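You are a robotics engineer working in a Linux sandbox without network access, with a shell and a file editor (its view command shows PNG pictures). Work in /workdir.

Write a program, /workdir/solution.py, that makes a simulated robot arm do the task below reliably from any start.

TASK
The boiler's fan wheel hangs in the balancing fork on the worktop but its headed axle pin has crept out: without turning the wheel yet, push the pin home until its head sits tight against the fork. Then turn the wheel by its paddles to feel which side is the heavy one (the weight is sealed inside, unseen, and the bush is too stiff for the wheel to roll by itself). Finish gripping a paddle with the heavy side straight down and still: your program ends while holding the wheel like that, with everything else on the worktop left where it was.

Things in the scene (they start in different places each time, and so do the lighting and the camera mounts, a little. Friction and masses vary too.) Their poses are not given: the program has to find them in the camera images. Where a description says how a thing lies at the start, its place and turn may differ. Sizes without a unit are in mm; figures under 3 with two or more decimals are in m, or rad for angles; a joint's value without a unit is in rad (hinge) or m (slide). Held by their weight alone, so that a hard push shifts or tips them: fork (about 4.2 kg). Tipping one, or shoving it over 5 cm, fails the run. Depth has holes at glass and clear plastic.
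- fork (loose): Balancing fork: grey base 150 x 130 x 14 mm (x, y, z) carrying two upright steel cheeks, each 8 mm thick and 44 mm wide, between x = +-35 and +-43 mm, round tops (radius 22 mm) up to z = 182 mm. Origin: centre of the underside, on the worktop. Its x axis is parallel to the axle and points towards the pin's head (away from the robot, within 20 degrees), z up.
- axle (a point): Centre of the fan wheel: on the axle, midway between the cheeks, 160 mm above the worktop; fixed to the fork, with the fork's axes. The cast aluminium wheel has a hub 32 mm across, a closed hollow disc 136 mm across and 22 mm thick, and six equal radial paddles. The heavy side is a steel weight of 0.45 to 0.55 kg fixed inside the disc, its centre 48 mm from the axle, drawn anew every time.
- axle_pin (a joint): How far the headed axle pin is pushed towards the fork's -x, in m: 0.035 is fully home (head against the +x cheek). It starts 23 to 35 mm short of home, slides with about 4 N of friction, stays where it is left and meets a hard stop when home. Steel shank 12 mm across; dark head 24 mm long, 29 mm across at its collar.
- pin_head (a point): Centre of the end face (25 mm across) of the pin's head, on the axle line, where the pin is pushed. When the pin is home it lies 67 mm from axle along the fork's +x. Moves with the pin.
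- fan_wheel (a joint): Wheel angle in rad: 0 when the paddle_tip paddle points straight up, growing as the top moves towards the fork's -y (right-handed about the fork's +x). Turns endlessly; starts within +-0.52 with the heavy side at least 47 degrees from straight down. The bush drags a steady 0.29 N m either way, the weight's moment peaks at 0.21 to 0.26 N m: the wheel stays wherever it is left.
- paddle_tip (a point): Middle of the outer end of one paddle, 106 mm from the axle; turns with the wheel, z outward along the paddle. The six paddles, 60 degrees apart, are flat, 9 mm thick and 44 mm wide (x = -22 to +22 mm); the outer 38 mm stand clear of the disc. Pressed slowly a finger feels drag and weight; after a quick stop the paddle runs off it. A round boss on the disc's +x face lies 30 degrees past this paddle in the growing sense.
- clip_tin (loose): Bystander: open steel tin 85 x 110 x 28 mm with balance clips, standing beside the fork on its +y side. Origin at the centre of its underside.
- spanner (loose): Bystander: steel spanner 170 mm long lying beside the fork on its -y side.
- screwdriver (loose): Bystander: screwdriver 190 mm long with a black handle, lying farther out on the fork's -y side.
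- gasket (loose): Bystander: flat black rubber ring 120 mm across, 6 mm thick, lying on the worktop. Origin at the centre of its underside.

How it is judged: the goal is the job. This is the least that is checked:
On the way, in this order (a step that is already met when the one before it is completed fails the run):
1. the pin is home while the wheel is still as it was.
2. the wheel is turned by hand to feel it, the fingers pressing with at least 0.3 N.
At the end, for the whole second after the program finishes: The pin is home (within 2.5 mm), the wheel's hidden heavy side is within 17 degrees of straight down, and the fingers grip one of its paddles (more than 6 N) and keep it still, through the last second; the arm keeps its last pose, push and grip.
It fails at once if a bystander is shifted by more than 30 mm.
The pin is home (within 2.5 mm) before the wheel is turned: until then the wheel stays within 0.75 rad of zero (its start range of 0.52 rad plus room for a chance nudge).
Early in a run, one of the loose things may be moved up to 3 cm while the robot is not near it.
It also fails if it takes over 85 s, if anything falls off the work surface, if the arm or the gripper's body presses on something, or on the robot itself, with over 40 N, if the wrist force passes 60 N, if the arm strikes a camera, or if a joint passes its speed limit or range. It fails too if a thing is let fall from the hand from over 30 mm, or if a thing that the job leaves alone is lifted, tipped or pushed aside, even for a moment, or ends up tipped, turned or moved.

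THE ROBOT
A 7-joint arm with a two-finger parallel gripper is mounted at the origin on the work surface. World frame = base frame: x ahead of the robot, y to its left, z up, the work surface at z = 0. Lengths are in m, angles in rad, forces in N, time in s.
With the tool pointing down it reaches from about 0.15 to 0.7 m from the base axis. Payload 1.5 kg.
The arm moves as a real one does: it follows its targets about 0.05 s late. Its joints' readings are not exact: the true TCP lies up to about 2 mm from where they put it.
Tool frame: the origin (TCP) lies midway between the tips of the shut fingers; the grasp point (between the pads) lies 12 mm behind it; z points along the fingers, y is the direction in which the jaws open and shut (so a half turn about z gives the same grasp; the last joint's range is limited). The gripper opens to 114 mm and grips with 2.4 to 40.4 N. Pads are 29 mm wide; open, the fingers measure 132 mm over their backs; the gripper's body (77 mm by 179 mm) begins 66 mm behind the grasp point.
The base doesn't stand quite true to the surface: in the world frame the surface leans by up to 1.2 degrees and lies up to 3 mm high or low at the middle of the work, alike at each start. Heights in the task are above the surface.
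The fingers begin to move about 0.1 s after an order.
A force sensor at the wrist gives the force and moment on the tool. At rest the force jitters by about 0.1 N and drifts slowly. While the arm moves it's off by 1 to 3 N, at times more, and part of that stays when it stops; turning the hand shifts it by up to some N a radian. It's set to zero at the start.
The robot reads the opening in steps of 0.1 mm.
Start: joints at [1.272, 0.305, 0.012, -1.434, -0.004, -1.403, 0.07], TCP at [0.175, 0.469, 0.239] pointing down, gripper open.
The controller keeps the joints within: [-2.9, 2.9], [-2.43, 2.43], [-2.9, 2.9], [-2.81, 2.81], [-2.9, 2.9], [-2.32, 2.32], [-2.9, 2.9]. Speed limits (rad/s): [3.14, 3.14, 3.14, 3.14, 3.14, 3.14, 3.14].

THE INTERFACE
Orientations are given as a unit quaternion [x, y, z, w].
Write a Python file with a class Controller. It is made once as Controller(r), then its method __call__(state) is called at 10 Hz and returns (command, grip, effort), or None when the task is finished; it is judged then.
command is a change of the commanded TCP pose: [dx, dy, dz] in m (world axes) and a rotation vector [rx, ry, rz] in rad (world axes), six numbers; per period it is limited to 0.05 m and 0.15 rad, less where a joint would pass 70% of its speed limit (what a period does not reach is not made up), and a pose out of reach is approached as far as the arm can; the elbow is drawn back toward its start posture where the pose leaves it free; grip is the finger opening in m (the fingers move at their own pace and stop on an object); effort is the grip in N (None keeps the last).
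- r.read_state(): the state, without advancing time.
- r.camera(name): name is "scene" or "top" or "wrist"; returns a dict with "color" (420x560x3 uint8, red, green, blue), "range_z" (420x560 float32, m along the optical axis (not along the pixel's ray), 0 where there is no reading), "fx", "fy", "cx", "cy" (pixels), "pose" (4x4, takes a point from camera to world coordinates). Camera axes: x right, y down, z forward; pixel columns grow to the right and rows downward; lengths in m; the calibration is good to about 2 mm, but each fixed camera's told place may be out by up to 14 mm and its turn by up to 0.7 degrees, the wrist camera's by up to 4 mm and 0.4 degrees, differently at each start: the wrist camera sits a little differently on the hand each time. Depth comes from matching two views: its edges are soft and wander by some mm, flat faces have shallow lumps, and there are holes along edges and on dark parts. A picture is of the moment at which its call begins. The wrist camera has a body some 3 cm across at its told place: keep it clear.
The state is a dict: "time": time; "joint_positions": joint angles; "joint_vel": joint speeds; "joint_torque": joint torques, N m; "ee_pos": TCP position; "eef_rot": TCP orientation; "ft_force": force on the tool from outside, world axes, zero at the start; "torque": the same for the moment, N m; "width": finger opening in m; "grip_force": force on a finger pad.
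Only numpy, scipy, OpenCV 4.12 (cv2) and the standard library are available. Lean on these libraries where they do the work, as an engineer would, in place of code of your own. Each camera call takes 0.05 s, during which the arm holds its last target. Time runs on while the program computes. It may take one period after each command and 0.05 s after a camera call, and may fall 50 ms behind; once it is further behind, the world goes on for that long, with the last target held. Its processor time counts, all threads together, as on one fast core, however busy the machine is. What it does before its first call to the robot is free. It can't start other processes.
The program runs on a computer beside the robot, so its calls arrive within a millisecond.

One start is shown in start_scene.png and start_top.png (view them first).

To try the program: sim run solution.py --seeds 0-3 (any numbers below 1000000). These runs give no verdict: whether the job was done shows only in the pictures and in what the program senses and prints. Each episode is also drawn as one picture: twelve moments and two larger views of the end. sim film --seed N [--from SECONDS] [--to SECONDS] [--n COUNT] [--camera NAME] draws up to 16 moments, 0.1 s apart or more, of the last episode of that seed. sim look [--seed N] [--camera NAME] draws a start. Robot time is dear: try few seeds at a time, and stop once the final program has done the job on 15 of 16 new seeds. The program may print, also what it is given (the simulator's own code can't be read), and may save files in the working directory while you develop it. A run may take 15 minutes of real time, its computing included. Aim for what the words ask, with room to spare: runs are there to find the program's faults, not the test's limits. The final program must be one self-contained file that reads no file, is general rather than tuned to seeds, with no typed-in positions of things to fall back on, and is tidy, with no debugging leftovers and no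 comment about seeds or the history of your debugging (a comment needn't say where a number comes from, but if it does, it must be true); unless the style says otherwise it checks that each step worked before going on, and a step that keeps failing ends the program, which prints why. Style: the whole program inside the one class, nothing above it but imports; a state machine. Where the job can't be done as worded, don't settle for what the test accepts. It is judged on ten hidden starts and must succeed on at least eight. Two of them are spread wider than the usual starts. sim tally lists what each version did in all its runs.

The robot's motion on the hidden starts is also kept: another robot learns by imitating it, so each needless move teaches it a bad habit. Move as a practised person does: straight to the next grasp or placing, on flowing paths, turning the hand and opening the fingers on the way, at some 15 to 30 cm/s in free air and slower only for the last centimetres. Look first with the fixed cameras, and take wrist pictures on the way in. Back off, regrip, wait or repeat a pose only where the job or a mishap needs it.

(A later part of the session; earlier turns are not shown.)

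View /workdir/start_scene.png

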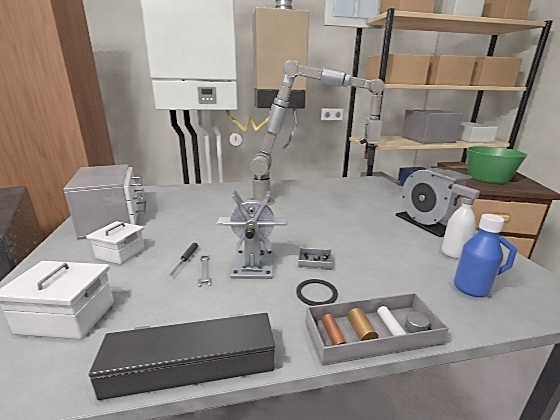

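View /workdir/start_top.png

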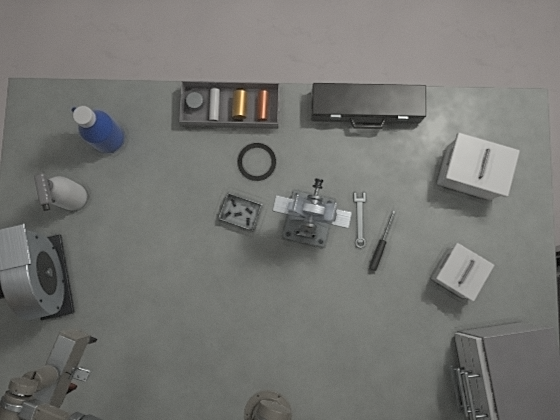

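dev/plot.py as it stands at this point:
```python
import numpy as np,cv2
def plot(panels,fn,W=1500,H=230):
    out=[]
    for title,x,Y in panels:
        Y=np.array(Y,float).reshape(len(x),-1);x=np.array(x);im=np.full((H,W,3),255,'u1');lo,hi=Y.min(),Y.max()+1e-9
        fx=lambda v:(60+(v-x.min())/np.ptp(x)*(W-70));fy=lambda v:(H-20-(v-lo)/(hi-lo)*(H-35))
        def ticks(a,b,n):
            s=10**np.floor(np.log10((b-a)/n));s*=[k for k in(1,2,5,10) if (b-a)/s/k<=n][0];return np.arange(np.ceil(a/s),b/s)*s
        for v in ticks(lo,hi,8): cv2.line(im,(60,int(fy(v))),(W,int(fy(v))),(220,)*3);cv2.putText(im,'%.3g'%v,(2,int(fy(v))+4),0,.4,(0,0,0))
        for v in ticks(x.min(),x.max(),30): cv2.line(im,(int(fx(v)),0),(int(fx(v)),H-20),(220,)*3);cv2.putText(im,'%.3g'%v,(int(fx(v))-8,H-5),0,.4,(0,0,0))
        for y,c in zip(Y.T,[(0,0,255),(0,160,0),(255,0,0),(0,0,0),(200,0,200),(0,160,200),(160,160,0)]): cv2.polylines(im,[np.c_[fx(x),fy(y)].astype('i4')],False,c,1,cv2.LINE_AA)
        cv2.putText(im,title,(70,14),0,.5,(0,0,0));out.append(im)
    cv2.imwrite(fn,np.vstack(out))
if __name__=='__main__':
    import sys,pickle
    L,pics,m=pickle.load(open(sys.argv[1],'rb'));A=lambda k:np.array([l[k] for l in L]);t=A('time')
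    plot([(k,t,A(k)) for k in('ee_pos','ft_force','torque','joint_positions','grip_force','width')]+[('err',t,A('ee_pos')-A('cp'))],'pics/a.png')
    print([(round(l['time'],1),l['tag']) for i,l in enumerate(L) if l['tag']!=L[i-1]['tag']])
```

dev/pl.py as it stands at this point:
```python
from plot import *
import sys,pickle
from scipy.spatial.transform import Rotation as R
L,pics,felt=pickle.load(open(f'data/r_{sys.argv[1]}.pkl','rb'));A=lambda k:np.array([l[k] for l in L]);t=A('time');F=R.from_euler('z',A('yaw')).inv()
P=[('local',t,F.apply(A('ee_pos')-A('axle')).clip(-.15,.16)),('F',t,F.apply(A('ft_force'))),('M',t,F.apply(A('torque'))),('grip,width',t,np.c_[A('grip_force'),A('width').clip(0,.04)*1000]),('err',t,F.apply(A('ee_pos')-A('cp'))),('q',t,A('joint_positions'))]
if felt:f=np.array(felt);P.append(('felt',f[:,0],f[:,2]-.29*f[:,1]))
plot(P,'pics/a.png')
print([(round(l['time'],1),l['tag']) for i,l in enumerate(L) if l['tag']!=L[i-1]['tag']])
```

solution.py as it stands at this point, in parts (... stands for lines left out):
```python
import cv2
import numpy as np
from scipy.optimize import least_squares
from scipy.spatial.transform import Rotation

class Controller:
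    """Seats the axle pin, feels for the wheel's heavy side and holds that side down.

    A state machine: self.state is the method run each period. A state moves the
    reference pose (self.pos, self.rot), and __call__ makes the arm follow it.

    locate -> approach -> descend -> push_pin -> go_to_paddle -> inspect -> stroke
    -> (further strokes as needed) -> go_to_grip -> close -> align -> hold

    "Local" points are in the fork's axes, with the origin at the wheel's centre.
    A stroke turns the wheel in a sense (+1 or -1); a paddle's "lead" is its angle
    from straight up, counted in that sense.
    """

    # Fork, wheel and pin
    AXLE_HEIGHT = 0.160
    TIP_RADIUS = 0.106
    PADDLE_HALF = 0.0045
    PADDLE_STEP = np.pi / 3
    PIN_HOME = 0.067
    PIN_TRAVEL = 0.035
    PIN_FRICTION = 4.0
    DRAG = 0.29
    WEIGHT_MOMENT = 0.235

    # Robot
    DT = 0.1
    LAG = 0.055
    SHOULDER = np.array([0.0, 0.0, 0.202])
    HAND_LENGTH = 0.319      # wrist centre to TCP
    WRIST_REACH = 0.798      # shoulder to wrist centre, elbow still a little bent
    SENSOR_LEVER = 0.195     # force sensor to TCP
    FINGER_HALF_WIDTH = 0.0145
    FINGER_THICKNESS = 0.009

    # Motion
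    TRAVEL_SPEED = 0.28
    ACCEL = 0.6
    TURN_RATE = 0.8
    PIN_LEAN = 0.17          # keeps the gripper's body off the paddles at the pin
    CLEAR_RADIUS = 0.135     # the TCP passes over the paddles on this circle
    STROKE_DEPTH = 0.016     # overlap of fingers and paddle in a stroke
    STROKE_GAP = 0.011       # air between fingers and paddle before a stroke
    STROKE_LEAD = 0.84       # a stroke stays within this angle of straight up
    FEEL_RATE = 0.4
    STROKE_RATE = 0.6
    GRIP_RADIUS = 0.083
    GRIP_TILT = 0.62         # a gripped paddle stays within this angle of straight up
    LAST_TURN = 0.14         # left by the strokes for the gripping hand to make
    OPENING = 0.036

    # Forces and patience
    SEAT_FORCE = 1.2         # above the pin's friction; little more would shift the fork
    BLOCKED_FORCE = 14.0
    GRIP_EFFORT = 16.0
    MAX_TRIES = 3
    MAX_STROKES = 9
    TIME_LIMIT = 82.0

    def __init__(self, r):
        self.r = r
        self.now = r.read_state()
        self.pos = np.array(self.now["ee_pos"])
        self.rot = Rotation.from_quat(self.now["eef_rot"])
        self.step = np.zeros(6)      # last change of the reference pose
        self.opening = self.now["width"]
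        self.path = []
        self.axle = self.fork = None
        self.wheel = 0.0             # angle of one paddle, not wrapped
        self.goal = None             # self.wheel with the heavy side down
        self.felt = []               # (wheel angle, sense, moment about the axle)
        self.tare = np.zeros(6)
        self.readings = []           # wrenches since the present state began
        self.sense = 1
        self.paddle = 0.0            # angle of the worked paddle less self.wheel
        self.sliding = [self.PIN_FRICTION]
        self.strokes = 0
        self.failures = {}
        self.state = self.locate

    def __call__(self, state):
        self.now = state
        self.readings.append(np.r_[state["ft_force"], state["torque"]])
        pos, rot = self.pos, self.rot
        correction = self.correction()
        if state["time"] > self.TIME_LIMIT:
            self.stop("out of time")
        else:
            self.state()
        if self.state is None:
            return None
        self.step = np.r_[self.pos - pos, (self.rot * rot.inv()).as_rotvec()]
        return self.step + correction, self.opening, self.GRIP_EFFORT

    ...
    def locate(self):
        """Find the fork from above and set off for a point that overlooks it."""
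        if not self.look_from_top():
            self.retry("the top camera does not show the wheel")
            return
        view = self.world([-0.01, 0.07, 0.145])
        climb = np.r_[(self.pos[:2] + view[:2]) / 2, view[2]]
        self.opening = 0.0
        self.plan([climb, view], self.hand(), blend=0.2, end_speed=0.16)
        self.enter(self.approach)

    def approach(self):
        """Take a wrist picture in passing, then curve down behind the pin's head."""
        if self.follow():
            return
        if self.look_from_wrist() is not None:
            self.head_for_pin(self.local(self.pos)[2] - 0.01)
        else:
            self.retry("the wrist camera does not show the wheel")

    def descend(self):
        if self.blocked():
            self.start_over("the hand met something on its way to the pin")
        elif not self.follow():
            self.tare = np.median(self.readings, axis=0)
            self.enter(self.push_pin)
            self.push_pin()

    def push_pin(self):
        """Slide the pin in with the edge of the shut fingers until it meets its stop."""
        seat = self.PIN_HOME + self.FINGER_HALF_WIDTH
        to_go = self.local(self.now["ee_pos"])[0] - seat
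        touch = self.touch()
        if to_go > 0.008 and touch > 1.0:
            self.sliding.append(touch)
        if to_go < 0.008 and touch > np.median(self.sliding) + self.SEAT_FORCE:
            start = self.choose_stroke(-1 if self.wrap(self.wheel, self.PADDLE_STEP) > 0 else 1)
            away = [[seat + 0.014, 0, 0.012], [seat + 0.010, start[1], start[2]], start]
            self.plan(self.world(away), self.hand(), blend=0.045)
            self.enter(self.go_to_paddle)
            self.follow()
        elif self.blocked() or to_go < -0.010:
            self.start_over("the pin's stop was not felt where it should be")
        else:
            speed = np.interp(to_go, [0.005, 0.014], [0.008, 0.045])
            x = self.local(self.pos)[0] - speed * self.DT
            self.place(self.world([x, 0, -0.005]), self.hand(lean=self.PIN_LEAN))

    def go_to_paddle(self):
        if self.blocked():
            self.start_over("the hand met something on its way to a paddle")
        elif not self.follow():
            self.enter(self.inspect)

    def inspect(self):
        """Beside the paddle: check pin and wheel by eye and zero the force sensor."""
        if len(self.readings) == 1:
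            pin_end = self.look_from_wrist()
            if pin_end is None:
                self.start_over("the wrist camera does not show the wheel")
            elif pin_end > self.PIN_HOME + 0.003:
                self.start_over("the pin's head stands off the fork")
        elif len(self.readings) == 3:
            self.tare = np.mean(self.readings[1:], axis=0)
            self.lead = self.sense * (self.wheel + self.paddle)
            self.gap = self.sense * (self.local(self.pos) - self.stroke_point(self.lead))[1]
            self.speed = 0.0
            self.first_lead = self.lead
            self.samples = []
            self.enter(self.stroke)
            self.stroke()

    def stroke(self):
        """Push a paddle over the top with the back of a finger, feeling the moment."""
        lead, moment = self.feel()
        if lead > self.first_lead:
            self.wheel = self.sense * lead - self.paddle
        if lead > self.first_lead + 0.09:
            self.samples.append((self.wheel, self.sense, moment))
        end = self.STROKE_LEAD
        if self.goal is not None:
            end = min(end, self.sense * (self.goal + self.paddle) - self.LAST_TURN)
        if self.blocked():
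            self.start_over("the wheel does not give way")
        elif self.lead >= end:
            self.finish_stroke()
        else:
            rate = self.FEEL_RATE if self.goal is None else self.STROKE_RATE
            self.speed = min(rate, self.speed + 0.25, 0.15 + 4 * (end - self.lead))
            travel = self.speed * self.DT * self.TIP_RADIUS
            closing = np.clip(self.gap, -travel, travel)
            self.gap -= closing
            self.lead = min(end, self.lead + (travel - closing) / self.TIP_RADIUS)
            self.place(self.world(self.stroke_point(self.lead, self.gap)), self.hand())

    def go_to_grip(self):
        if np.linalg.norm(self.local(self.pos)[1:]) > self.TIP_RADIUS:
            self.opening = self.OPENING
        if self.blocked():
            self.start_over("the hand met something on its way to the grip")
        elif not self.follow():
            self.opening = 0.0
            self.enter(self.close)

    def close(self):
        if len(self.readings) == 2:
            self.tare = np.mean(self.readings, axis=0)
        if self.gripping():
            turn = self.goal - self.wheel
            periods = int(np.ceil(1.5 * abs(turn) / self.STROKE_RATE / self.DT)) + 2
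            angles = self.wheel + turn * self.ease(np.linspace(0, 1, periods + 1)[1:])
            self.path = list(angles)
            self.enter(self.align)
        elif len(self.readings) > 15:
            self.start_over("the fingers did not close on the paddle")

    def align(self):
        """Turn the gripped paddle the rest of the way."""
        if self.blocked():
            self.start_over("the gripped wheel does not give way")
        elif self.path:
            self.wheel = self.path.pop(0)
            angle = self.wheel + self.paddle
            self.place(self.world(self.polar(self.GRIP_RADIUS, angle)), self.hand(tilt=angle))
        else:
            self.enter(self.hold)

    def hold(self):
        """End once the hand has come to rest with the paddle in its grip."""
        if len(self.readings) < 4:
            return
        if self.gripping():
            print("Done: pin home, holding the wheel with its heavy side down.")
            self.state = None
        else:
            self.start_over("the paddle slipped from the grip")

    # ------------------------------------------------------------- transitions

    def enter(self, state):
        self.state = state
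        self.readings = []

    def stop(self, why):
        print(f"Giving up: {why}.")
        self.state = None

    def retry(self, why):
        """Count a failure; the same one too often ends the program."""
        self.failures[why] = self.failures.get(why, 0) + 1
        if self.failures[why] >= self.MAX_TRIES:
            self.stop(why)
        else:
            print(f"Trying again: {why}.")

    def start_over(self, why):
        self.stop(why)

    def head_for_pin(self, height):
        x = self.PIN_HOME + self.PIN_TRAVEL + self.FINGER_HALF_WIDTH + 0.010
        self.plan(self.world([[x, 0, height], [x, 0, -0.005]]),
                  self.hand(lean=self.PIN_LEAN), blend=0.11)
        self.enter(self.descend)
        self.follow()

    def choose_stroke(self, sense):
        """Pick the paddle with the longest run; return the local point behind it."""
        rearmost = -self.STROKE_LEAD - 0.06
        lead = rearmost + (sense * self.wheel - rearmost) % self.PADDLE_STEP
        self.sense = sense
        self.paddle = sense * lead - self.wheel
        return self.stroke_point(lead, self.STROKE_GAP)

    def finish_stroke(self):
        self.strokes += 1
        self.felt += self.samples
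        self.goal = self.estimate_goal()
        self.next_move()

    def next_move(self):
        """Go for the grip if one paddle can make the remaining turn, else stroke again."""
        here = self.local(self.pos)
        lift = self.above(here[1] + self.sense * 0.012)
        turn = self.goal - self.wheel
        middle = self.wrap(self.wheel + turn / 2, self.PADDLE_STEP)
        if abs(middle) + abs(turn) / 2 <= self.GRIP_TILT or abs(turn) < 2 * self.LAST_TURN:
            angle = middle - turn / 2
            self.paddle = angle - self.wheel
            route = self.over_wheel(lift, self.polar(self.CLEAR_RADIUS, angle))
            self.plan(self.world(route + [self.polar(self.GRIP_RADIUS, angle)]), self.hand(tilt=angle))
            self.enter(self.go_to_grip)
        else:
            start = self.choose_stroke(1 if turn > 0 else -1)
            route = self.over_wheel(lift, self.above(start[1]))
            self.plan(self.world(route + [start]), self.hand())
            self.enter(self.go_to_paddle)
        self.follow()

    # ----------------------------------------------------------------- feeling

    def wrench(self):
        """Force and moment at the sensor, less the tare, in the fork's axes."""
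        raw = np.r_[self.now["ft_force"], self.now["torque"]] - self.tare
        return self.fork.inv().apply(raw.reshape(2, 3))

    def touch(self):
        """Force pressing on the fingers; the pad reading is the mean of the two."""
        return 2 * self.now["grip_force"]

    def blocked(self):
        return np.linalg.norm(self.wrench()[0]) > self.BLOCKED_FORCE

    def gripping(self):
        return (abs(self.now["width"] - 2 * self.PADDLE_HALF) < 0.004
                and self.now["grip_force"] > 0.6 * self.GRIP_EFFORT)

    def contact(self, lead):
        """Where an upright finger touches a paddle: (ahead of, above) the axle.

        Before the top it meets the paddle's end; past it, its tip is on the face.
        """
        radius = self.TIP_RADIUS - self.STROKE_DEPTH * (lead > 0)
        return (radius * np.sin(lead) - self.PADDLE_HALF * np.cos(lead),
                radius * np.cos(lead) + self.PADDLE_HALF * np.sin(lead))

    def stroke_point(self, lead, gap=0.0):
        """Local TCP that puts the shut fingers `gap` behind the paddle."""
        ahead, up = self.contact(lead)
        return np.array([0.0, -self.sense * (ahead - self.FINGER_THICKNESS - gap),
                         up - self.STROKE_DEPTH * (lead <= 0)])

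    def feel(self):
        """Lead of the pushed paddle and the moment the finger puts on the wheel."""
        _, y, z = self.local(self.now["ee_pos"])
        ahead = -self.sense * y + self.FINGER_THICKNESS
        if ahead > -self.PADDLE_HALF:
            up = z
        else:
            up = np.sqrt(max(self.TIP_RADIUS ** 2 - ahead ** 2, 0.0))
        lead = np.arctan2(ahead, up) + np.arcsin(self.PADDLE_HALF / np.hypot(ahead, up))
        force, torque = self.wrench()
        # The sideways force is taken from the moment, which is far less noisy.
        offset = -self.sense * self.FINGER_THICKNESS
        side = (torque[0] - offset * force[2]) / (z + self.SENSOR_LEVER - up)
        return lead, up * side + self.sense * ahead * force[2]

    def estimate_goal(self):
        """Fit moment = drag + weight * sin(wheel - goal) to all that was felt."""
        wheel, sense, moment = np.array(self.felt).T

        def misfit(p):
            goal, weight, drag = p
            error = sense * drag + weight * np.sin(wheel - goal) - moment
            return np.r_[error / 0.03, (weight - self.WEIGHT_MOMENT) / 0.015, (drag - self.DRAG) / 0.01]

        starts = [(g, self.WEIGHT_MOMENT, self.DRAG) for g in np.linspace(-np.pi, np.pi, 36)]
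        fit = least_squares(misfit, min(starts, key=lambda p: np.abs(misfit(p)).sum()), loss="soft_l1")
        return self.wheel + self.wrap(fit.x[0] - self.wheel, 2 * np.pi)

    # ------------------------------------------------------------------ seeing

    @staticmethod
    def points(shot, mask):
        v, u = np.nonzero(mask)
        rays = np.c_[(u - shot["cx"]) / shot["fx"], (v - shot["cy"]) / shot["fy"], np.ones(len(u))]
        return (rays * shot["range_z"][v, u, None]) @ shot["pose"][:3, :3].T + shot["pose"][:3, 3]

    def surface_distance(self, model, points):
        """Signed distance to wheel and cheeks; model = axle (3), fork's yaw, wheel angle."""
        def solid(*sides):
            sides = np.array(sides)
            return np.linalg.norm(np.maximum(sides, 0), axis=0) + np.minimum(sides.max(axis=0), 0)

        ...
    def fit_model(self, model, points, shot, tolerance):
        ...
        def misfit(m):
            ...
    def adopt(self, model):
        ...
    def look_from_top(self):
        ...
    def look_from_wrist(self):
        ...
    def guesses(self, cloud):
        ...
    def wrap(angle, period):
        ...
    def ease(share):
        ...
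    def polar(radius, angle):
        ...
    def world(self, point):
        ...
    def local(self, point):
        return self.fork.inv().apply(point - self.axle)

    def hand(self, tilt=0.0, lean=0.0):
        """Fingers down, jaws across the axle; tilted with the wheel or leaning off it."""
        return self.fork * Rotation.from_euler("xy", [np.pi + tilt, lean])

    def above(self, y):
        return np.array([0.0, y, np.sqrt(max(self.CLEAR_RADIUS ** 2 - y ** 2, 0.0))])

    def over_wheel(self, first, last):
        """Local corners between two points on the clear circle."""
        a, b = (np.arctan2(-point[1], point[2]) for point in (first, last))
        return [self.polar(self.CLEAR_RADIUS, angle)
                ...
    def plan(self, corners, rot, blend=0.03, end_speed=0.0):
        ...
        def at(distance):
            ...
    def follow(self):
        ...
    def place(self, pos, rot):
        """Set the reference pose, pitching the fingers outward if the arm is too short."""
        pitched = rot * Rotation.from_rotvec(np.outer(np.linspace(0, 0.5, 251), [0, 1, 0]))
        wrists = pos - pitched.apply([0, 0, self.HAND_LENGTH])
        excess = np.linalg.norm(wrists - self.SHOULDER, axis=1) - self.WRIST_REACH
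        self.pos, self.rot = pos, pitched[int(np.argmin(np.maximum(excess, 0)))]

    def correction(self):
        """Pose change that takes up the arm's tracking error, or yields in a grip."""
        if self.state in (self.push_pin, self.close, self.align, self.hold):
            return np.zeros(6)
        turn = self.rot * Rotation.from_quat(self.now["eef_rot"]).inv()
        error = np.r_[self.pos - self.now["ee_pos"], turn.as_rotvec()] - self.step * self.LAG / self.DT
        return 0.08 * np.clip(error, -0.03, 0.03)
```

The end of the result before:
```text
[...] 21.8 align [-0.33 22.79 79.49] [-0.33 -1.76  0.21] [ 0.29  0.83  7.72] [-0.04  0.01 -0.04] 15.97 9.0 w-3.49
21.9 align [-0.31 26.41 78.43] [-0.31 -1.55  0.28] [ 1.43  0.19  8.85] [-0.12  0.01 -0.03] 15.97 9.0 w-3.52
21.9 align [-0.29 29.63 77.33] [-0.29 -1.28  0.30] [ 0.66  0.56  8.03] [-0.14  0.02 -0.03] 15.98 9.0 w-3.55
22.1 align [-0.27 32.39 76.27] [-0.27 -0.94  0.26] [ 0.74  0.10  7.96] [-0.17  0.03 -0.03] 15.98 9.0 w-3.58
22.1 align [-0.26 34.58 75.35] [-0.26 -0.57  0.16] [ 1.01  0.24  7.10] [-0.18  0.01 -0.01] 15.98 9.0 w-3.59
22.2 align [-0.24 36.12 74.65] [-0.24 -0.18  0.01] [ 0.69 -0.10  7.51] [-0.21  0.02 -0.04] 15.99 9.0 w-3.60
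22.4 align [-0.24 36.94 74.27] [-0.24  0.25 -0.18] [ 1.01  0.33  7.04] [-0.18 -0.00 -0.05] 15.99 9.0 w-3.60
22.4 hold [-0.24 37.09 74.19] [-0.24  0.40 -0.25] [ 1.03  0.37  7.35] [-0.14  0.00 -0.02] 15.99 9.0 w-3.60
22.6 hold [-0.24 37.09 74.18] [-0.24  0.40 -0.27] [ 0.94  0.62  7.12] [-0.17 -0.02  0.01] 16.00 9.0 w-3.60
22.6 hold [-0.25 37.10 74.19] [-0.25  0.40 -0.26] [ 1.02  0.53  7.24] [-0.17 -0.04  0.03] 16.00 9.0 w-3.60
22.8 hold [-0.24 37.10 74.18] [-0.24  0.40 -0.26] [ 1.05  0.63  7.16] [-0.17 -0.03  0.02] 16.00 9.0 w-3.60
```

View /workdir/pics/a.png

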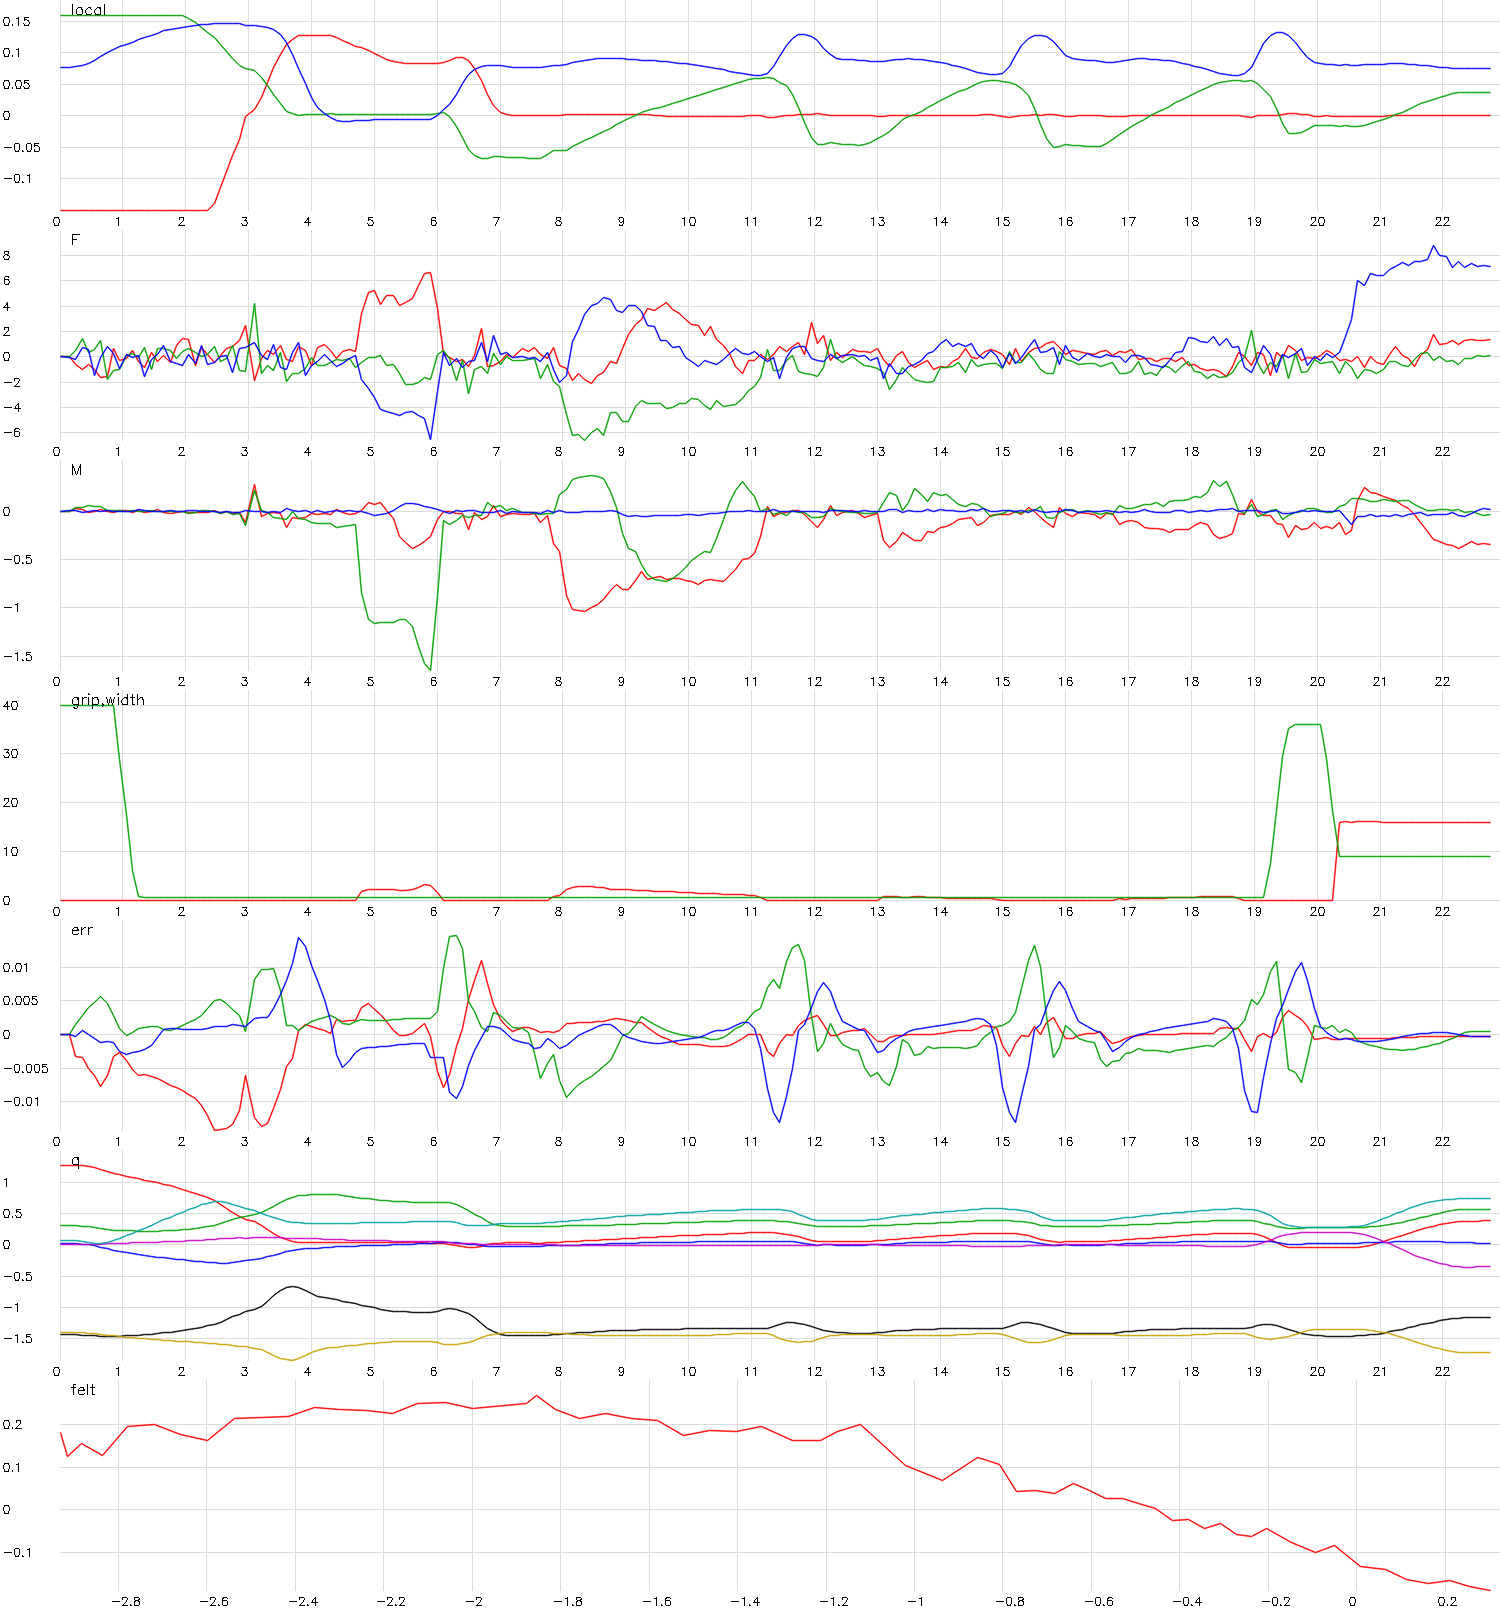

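```bash
cd /workdir; python3 - <<'E'
import re
s=open('solution.py').read()
def rep(a,b):
    global s
    assert s.count(a)==1,a
    s=s.replace(a,b)
def meth(name,body):
    global s
    m=re.search(r'    def %s\(self.*?(?=\n\n    (def |# ---|@)|\n*\Z)'%name,s,re.S)
    s=s[:m.start()]+body.strip('\n')+s[m.end():]
rep("    SENSOR_LEVER = 0.195     # force sensor to TCP\n","")
rep("    FINGER_THICKNESS = 0.009\n","    FINGER_THICKNESS = 0.009\n")
rep("    PIN_LEAN =","""    VIEW_POINT = (-0.01, 0.07, 0.145)        # local TCP for the first wrist picture
    PIN_SEAT = PIN_HOME + FINGER_HALF_WIDTH  # local x of the TCP with the pin home
    PIN_LEVEL = -0.005       # local z of the TCP at the pin
    PIN_LEAN =""")
rep("    GRIP_EFFORT = 16.0\n","    GRIP_EFFORT = 16.0\n    YIELD = 0.00008          # m per period for each N of needless side load\n")
rep("STROKE_RATE = 0.6","STROKE_RATE = 0.7")
meth('__init__','''
    def __init__(self, r):
        self.r = r
        self.now = r.read_state()
        self.pos = np.array(self.now["ee_pos"])
        self.rot = Rotation.from_quat(self.now["eef_rot"])
        self.step = np.zeros(6)      # last change of the reference pose
        self.opening = self.now["width"]
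        self.path = []
        self.readings = []           # wrist forces since the present state began
        self.tare = np.zeros(3)

        self.axle = None             # world position of the wheel's centre
        self.fork = None             # rotation from the fork's axes to the world's
        self.pin_seated = False
        self.pin_forces = [self.PIN_FRICTION]
        self.wheel = 0.0             # angle of one paddle, not wrapped
        self.paddle = 0.0            # angle of the worked paddle less self.wheel
        self.goal = None             # self.wheel with the heavy side down
        self.felt = []               # (wheel angle, sense, moment about the axle)

        self.strokes = 0
        self.sense = 1
        self.first_lead = self.lead = self.gap = self.rate = 0.0

        self.failures = {}
        self.state = self.locate
''')
rep('self.readings.append(np.r_[state["ft_force"], state["torque"]])','self.readings.append(state["ft_force"])')
rep("self.world([-0.01, 0.07, 0.145])","self.world(self.VIEW_POINT)")
meth('approach','''
    def approach(self):
        """Take a wrist picture in passing, then curve down behind the pin's head."""
        if self.follow():
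            return
        if self.look_from_wrist() is None:
            self.start_over("the wrist camera does not show the wheel")
        elif self.pin_seated:
            self.next_move()
        else:
            x = self.PIN_SEAT + self.PIN_TRAVEL + 0.010
            corners = [[x, 0, self.CLEAR_RADIUS], [x, 0, self.PIN_LEVEL]]
            self.plan(self.world(corners), self.hand(lean=self.PIN_LEAN), blend=0.11)
            self.enter(self.descend)
''')
meth('descend','''
    def descend(self):
        if self.bumped():
            self.start_over("the hand met something on its way to the pin")
        elif not self.follow():
            self.zero_force()
            self.enter(self.push_pin)
''')
meth('push_pin','''
    def push_pin(self):
        """Slide the pin in with the edge of the shut fingers until it meets its stop."""
        to_go = self.local(self.now["ee_pos"])[0] - self.PIN_SEAT
        x = self.local(self.pos)[0]
        if to_go > 0.009 and self.touch() > 1.0:
            self.pin_forces.append(self.touch())
        if to_go <= 0.009 and self.touch() > np.median(self.pin_forces) + self.SEAT_FORCE:
            self.pin_seated = True
            start = self.choose_stroke()
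            corners = [[x + 0.018, 0, 0], [x + 0.010, start[1], start[2]], start]
            self.plan(self.world(corners), self.hand(), blend=0.045)
            self.enter(self.go_to_paddle)
        elif self.blocked() or to_go < -0.009:
            self.start_over("the pin's stop was not felt where it should be")
        else:
            x -= np.interp(to_go, [0.007, 0.018], [0.008, 0.045]) * self.DT
            self.place(self.world([x, 0, self.PIN_LEVEL]), self.hand(lean=self.PIN_LEAN))
''')
meth('go_to_paddle','''
    def go_to_paddle(self):
        if self.bumped():
            self.start_over("the hand met something on its way to a paddle")
        elif not self.follow():
            self.zero_force()
            self.enter(self.inspect)
''')
meth('inspect','''
    def inspect(self):
        """Beside the paddle: check the pin and the wheel's angle by eye."""
        pin_end = self.look_from_wrist()
        if pin_end is None:
            self.start_over("the wrist camera does not show the wheel")
        elif pin_end > self.PIN_HOME + 0.002:
            self.pin_seated = False
            self.start_over("the pin's head stands off the fork")
        else:
            self.first_lead = self.lead = self.sense * (self.wheel + self.paddle)
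            self.gap = self.sense * (self.local(self.pos) - self.stroke_point(self.lead))[1]
            self.rate = 0.0
            self.enter(self.stroke)
''')
meth('stroke','''
    def stroke(self):
        """Push a paddle over the top with the back of a finger, feeling the moment."""
        self.feel()
        end, rate = self.STROKE_LEAD, self.FEEL_RATE
        if self.goal is not None:
            end = min(end, self.sense * (self.goal + self.paddle) - self.LAST_TURN)
            rate = self.STROKE_RATE
        if self.blocked():
            self.start_over("the wheel does not give way")
        elif self.lead >= end:
            self.strokes += 1
            self.goal = self.estimate_goal()
            self.next_move()
        else:
            self.rate = min(rate, self.rate + 0.25, 0.15 + 4 * (end - self.lead))
            travel = self.rate * self.DT * self.TIP_RADIUS
            closing = np.clip(self.gap, -travel, travel)
            self.gap -= closing
            self.lead = min(end, self.lead + (travel - closing) / self.TIP_RADIUS)
            self.place(self.world(self.stroke_point(self.lead, self.gap)), self.hand())
''')
meth('go_to_grip','''
    def go_to_grip(self):
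        """Open the fingers once clear of the paddles and slide them over the chosen one."""
        if np.linalg.norm(self.local(self.pos)[1:]) > self.TIP_RADIUS:
            self.opening = self.OPENING
        if self.bumped():
            self.start_over("the hand met something on its way to the grip")
        elif not self.follow():
            self.zero_force()
            self.opening = 0.0
            self.enter(self.close)
''')
meth('close','''
    def close(self):
        if self.gripping():
            turn = self.goal - self.wheel
            periods = int(np.ceil(1.5 * abs(turn) / self.STROKE_RATE / self.DT)) + 2
            angles = self.wheel + self.paddle + turn * self.ease(np.linspace(0, 1, periods + 1)[1:])
            self.path = [(self.world(self.polar(self.GRIP_RADIUS, angle)), self.hand(tilt=angle))
                         for angle in angles]
            self.enter(self.align)
        elif len(self.readings) > 15:
            self.start_over("the fingers did not close on the paddle")
''')
meth('align','''
    def align(self):
        """Turn the gripped paddle the rest of the way."""
        self.track_grip()
        if self.blocked():
            self.start_over("the gripped wheel does not give way")
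        elif not self.follow():
            self.enter(self.hold)
''')
meth('hold','''
    def hold(self):
        """End once the hand has come to rest with the paddle in its grip."""
        self.track_grip()
        if len(self.readings) < 3:
            return
        if not self.gripping():
            self.start_over("the paddle slipped from the grip")
        elif abs(self.goal - self.wheel) > 0.1:
            self.start_over("the wheel did not reach its angle")
        else:
            print("Done: pin home, holding the wheel with its heavy side down.")
            self.state = None

    def withdraw(self):
        """After a mishap: let go, back away and rise over the wheel for a new look."""
        if self.now["width"] < self.opening - 0.005 and len(self.readings) < 10:
            return
        x, y, z = self.local(self.pos)
        height = self.VIEW_POINT[2]
        if x > 0.035:
            corners = [[x + 0.015, y, z + 0.005], [x + 0.015, y, height]]
        else:
            corners = [self.polar(height, np.arctan2(-y, z))]
        # Each new look is from a little higher, so that it is a different one.
        corners.append([-0.02, 0, height + 0.01 * min(sum(self.failures.values()), 4)])
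        self.plan(self.world(corners), self.hand())
        self.enter(self.approach)
''')
rep('''        if self.follow():
            return
        if self.look_from_wrist() is None''','''        if self.follow():
            return
        self.opening = 0.0
        if self.look_from_wrist() is None''')
meth('enter','''
    def enter(self, state):
        """Switch state and run it at once, so that the motion does not pause."""
        self.state = state
        self.readings = []
        state()
''')
meth('retry','''
    def retry(self, why):
        """Count a failure; the same one too often ends the program."""
        self.failures[why] = self.failures.get(why, 0) + 1
        if self.failures[why] >= self.MAX_TRIES:
            self.stop(why)
            return False
        print(f"Trying again: {why}.")
        return True
''')
meth('start_over','''
    def start_over(self, why):
        if self.retry(why):
            if self.state in (self.close, self.align, self.hold):
                self.opening = self.OPENING
            self.enter(self.withdraw)
''')
meth('head_for_pin','@@');rep('@@\n\n','')
meth('finish_stroke','@@');rep('@@\n\n','')
meth('choose_stroke','''
    def choose_stroke(self):
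        """Pick the sense and the paddle with the longest run; return the local point behind it."""
        if self.goal is None:
            # The wheel may be hard to turn: start with the paddle nearest the top.
            top = self.wrap(self.wheel, self.PADDLE_STEP)
            self.sense = -1 if top > 0 else 1
            lead = -abs(top)
        else:
            self.sense = 1 if self.goal > self.wheel else -1
            rearmost = -self.STROKE_LEAD - 0.06
            lead = rearmost + (self.sense * self.wheel - rearmost) % self.PADDLE_STEP
        self.paddle = self.sense * lead - self.wheel
        return self.stroke_point(lead, self.STROKE_GAP)

    def choose_grip(self):
        """Angle of a paddle that can be gripped and taken to the goal, or None."""
        if self.goal is None:
            return None
        turn = self.goal - self.wheel
        halfway = self.wrap(self.wheel + turn / 2, self.PADDLE_STEP)
        if abs(halfway) + abs(turn) / 2 > self.GRIP_TILT and abs(turn) > 2 * self.LAST_TURN:
            return None
        return halfway - turn / 2
''')
meth('next_move','''
    def next_move(self):
        """Go for the grip if one paddle can make the remaining turn, else stroke again."""
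        lift = self.above(self.local(self.pos)[1] + self.sense * 0.012)
        angle = self.choose_grip()
        if angle is not None:
            self.paddle = angle - self.wheel
            corners = self.over_wheel(lift, self.polar(self.CLEAR_RADIUS, angle))
            corners.append(self.polar(self.GRIP_RADIUS, angle))
            self.plan(self.world(corners), self.hand(tilt=angle))
            self.enter(self.go_to_grip)
        elif self.strokes < self.MAX_STROKES:
            start = self.choose_stroke()
            corners = self.over_wheel(lift, self.above(start[1])) + [start]
            self.plan(self.world(corners), self.hand())
            self.enter(self.go_to_paddle)
        else:
            self.stop("the heavy side could not be found and brought down")
''')
meth('wrench','''
    def zero_force(self):
        """Take the wrist sensor's offset from the free move that has just ended."""
        self.tare = np.median(self.readings[-8:], axis=0)

    def force(self):
        """Force on the tool in the fork's axes."""
        return self.fork.inv().apply(self.now["ft_force"] - self.tare)
''')
meth('blocked','''
    def blocked(self):
        return np.linalg.norm(self.force()) > self.BLOCKED_FORCE

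    def bumped(self):
        """Contact in a free move, once the fingers have left what they last pushed."""
        return self.blocked() or (len(self.readings) > 4 and self.touch() > 3.0)
''')
rep('''    def contact(self, lead):''','''    def track_grip(self):
        """The gripped paddle lies where the hand is."""
        _, y, z = self.local(self.now["ee_pos"])
        self.wheel = np.arctan2(-y, z) - self.paddle

    def contact(self, lead):''')
meth('contact','@@');rep('@@\n\n','')
meth('stroke_point','@@');rep('@@\n\n','')
rep('''    def above(self, y):
''','''    def stroke_point(self, lead, gap=0.0):
        """Local TCP that puts the shut, upright fingers `gap` behind a paddle.

        Before the top they meet the paddle's end; past it, their tip is on its face.
        """
        radius = self.TIP_RADIUS - self.STROKE_DEPTH * (lead > 0)
        ahead = radius * np.sin(lead) - self.PADDLE_HALF * np.cos(lead)
        up = radius * np.cos(lead) + self.PADDLE_HALF * np.sin(lead)
        return np.array([0.0, -self.sense * (ahead - self.FINGER_THICKNESS - gap),
                         up - self.STROKE_DEPTH * (lead <= 0)])

    def above(self, y):
''')
meth('feel','''
    def feel(self):
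        """Follow the pushed paddle and record the moment that the finger puts on the wheel."""
        _, y, z = self.local(self.now["ee_pos"])
        ahead = -self.sense * y + self.FINGER_THICKNESS
        if ahead > -self.PADDLE_HALF:
            up = z
            moment = self.touch() * np.hypot(ahead, up)
        else:
            up = np.sqrt(max(self.TIP_RADIUS ** 2 - ahead ** 2, 0.0))
            moment = self.touch() * up + self.force()[2] * ahead
        lead = np.arctan2(ahead, up) + np.arcsin(self.PADDLE_HALF / np.hypot(ahead, up))
        if self.touch() < 0.05 or lead < self.first_lead:
            return
        self.wheel = self.sense * lead - self.paddle
        # Leave out the wheel's getting under way, and the top, where the contact point jumps.
        if lead > self.first_lead + 0.1 and abs(lead) > 0.08:
            self.felt.append((self.wheel, self.sense, self.sense * moment))
''')
meth('estimate_goal','''
    def estimate_goal(self):
        """Fit moment = drag + weight * sin(wheel - goal); None if the feel is not clear."""
        if len(self.felt) < 10:
            return None
        wheel, sense, moment = np.array(self.felt).T

        def misfit(p):
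            goal, weight, drag = p
            error = sense * drag + weight * np.sin(wheel - goal) - moment
            return np.r_[error / 0.02, (weight - self.WEIGHT_MOMENT) / 0.015, (drag - self.DRAG) / 0.01]

        fits = [least_squares(misfit, [wheel.mean() + offset, self.WEIGHT_MOMENT, self.DRAG],
                              loss="soft_l1", max_nfev=15)
                for offset in np.pi / 4 * np.array([-3, -1, 1, 3])]
        best = min(fits, key=lambda fit: fit.cost)
        rivals = [fit for fit in fits if fit.cost < best.cost + 1.0
                  and abs(self.wrap(fit.x[0] - best.x[0], 2 * np.pi)) > 0.5]
        if rivals or np.median(np.abs(best.fun)) > 2.0:
            return None
        return self.wheel + self.wrap(best.x[0] - self.wheel, 2 * np.pi)
''')
meth('correction','''
    def correction(self):
        """Pose change that yields to side loads on pin or grip, else takes up tracking error."""
        if self.state == self.push_pin:
            return np.r_[self.YIELD * self.fork.apply(self.force() * [0, 1, 1]), 0, 0, 0]
        if self.state in (self.close, self.align, self.hold):
            load = self.rot.inv().apply(self.fork.apply(self.force())) * [1, 0, 1]
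            return np.r_[self.YIELD * self.rot.apply(load), 0, 0, 0]
        turn = self.rot * Rotation.from_quat(self.now["eef_rot"]).inv()
        error = np.r_[self.pos - self.now["ee_pos"], turn.as_rotvec()] - self.step * self.LAG / self.DT
        return 0.08 * np.clip(error, -0.03, 0.03)
''')
rep("""(further strokes as needed) -> go_to_grip -> close -> align -> hold
""","""(further strokes as needed) -> go_to_grip -> close -> align -> hold.
    A failed step leads through withdraw back to approach.
""")
open('solution.py','w').write(s)
E
cat > dev/an.py <<'E'
import sys,pickle,glob,os,numpy as np
from scipy.spatial.transform import Rotation as R
from scipy.optimize import least_squares
from plot import plot
fs=sorted(glob.glob('data/r_*'),key=os.path.getmtime)[-int(sys.argv[1]):];P=[]
for fn in fs:
    L,pics,felt=pickle.load(open(fn,'rb'));W=[];pk={}
    for l in L:
        F=R.from_euler('z',l['yaw']).inv();x,y,z=F.apply(l['ee_pos']-l['axle']);f=F.apply(l['ft_force']-l['tare']);M=F.apply(l['torque']);s=l['sense']
        if l['tag']=='go_to_paddle':M0=M
        if l['tag']=='push_pin':px=x;pt=2*l['grip_force']
        pk[l['tag']]=max(pk.get(l['tag'],0),round(float(np.linalg.norm(f)),1))
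        if l['tag']=='stroke' and any(l['wheel']==q[0] for q in felt) and l['grip_force']>.025:
            a=-s*y+.009;up=z if a>-.0045 else np.sqrt(.106**2-a*a)
            W.append((l['wheel'],s,up*((M-M0)[0]+s*.009*f[2])/(z+.195-up)+s*a*f[2]))
    g=L[-1]['goal']
    if g is None: print(fn,'no goal');continue
    def ft(D,k):
        w,s,m=np.array(D).T;o=least_squares(lambda p:np.r_[(s*p[2]+p[1]*np.sin(w-p[0])-m)/.02,k*(p[1]-.235)/.015,k*(p[2]-.29)/.01],[g,.235,.29],loss='soft_l1');return '%+.1fdeg A%.3f D%.3f'%(np.degrees(o.x[0]-L[-1]['wheel']),*o.x[1:])
    ax=[l['axle'] for l in L if l['tag'] not in('locate','approach')];q=np.array([l['joint_positions'] for l in L])
    print(fn[7:-4],'r%.3f'%np.hypot(*ax[0][:2]),'| used',ft(felt,1),'| free',ft(felt,.1),'| wrist',ft(W,1),'| seat %.1f %.1fN shift %.1f q4 %.2f q6 %.2f grip %.1f'%(px*1e3,pt,np.linalg.norm(ax[0]-ax[-1])*1e3,q[:,3].max(),q[:,5].min(),L[-1]['grip_force']),[pk.get(k) for k in('push_pin','stroke','go_to_paddle','go_to_grip','close','align')])
    f=np.array(felt);P.append((fn,f[:,0]-g,np.c_[f[:,2]-.29*f[:,1],.235*np.sin(f[:,0]-g)]))
plot(P[-8:],'pics/a.png',W=1000,H=200)
E
cat solution.py dev/wrap.py > dev/run.py; sim run dev/run.py --seeds 1-4; python3 dev/an.py 4
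```

View /workdir/pics/a.png

```text
seed 1: ran (23.0 s)
  peaks (forces smoothed over 0.04 s; joint_speed as a share of its limit): {'wrist_N': 15.54, 'joint_speed': 0.41}
  printed:
      fit 0.0 [0.5079 0.0949 0.1555 0.2864 0.0009] 0.68
      fit 0.0 [0.5087 0.0921 0.1545 0.243  0.0214] 0.7
      fit 0.0 [0.5084 0.0929 0.1557 0.2658 0.036 ] 0.7
      fit 2.1 [ 0.5107  0.0782  0.1629  0.2918 -0.0118] 0.26
      fit 2.1 [0.5127 0.0729 0.1627 0.2378 0.017 ] 0.98
      pin 0.0924254109076722 wheel was 0.021 now 0.017
      fit 6.8 [0.5127 0.073  0.1629 0.25   0.016 ] 0.98
      pin 0.06482429972224155 wheel was 0.017 now 0.016
      goal -3.9173462691354066 wheel -0.841
      fit 10.7 [ 0.5128  0.0731  0.163   0.2401 -0.8608] 0.98
      pin 0.06410147695527434 wheel was -0.841 now -0.861
      goal -3.941153130368904 wheel -1.883
      fit 13.9 [ 0.5126  0.0731  0.163   0.2465 -1.9121] 1.0
      pin 0.06454530885613236 wheel was -1.883 now -1.912
      goal -3.9905728397240368 wheel -2.914
      fit 17.1 [ 0.5126  0.0732  0.163   0.2448 -2.9377] 1.0
      pin 0.0647599587451612 wheel was -2.914 now -2.938
      goal -4.022048531431251 wheel -3.831
    Done: pin home, holding the wheel with its heavy side down.
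    key 3828391
seed 2: ran (17.1 s)
  peaks (forces smoothed over 0.04 s; joint_speed as a share of its limit): {'wrist_N': 10.36, 'joint_speed': 0.56}
  printed:
      fit 0.0 [ 0.5715 -0.0854  0.1679 -0.2346 -0.7566] 0.61
      fit 0.0 [ 0.5707 -0.0853  0.1653 -0.2066  0.2505] 0.67
      fit 0.0 [ 0.5714 -0.0866  0.1653 -0.25    0.2567] 0.67
      fit 2.9 [ 0.5541 -0.091   0.1603 -0.2873  0.2317] 0.99
      pin 0.09118587681740413 wheel was 0.250 now 0.232
      fit 6.9 [ 0.555  -0.0901  0.1601 -0.274   0.2295] 0.98
      pin 0.06417689642205873 wheel was 0.232 now 0.230
      goal -1.978459142730591 wheel -0.839
      fit 11.3 [ 0.5553 -0.0902  0.16   -0.2886 -0.8521] 0.98
      pin 0.06526290303394007 wheel was -0.839 now -0.852
      goal -1.9979175530329223 wheel -1.832
    Done: pin home, holding the wheel with its heavy side down.
    key 4014602
seed 3: ran (20.55 s)
  peaks (forces smoothed over 0.04 s; joint_speed as a share of its limit): {'wrist_N': 13.36, 'joint_speed': 0.37}
  printed:
      fit 0.0 [ 0.4847 -0.0203  0.1635  0.0483 -0.1384] 0.66
      fit 0.0 [ 0.4831 -0.0212  0.1614 -0.0026 -0.0858] 0.71
      fit 0.0 [ 0.4848 -0.0228  0.1629  0.0202 -0.0641] 0.69
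      fit 2.5 [ 0.48   -0.0054  0.1631  0.0628 -0.0645] 0.98
      pin 0.09810801752749386 wheel was -0.086 now -0.065
      fit 7.2 [ 0.4807 -0.0057  0.1634  0.0713 -0.0654] 0.98
      pin 0.06509077505242603 wheel was -0.065 now -0.065
      goal 3.196318076758243 wheel 0.845
      fit 11.2 [ 0.4806 -0.0059  0.1634  0.0514  0.8447] 0.99
      pin 0.06406674322079181 wheel was 0.845 now 0.845
      goal 3.203018081711364 wheel 1.881
      fit 14.5 [ 0.4804 -0.0055  0.1633  0.0513  1.8863] 0.99
      pin 0.06481762616436022 wheel was 1.881 now 1.886
      goal 3.2089529348687003 wheel 2.936
    Done: pin home, holding the wheel with its heavy side down.
    key 4135483
seed 4: ran (17.86 s, 0.06 s of it while the program computed)
  peaks (forces smoothed over 0.04 s; joint_speed as a share of its limit): {'wrist_N': 13.37, 'joint_speed': 0.46}
  printed:
      fit 0.0 [ 0.5249 -0.0723  0.1499 -0.3349 -0.1455] 0.71
      fit 0.0 [ 0.5237 -0.0743  0.1501 -0.3912 -0.1204] 0.71
      fit 0.0 [ 0.5241 -0.0702  0.1553 -0.3133  0.3135] 0.42
      fit 3.0 [ 0.5343 -0.0757  0.159  -0.2766 -0.1323] 0.97
      pin 0.09087017736945895 wheel was -0.120 now -0.132
      fit 7.8 [ 0.5343 -0.0756  0.1591 -0.2806 -0.1302] 0.98
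      pin 0.0637814943659058 wheel was -0.132 now -0.130
      goal 2.0712830222260914 wheel 0.823
      fit 11.9 [ 0.534  -0.0755  0.1591 -0.2868  0.8573] 1.0
      pin 0.06457047289063976 wheel was 0.823 now 0.857
      goal 2.0497286349708386 wheel 1.861
    Done: pin home, holding the wheel with its heavy side down.
    key 3855341
seed 1 drawn, picture: /workdir/pics/film_13_1.png
seed 2 drawn, picture: /workdir/pics/film_13_2.png
seed 3 drawn, picture: /workdir/pics/film_13_3.png
seed 4 drawn, picture: /workdir/pics/film_13_4.png
4 run
3855341 r0.540 | used +1.4deg A0.222 D0.294 | free +0.8deg A0.216 D0.289 | wrist -2.2deg A0.232 D0.295 | seat 79.4 5.6N shift 0.3 q4 -0.41 q6 -1.96 grip 16.2 [6.0, 3.4, 6.3, 3.3, 3.7, 6.7]
4014602 r0.562 | used -1.3deg A0.212 D0.292 | free +2.4deg A0.189 D0.271 | wrist +0.3deg A0.213 D0.292 | seat 84.1 5.8N shift 1.5 q4 -0.35 q6 -1.96 grip 15.8 [6.5, 3.1, 7.9, 2.9, 6.7, 9.7]
4135483 r0.480 | used +0.3deg A0.217 D0.291 | free +0.4deg A0.211 D0.287 | wrist +4.9deg A0.211 D0.292 | seat 81.0 6.5N shift 0.4 q4 -0.80 q6 -1.78 grip 16.0 [7.5, 4.4, 6.2, 2.3, 3.3, 8.2]
3828391 r0.518 | used -2.1deg A0.205 D0.275 | free -2.6deg A0.202 D0.273 | wrist -0.1deg A0.246 D0.316 | seat 82.2 6.5N shift 0.5 q4 -0.57 q6 -1.89 grip 16.0 [6.6, 7.1, 6.6, 3.3, 5.4, 5.3]
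```

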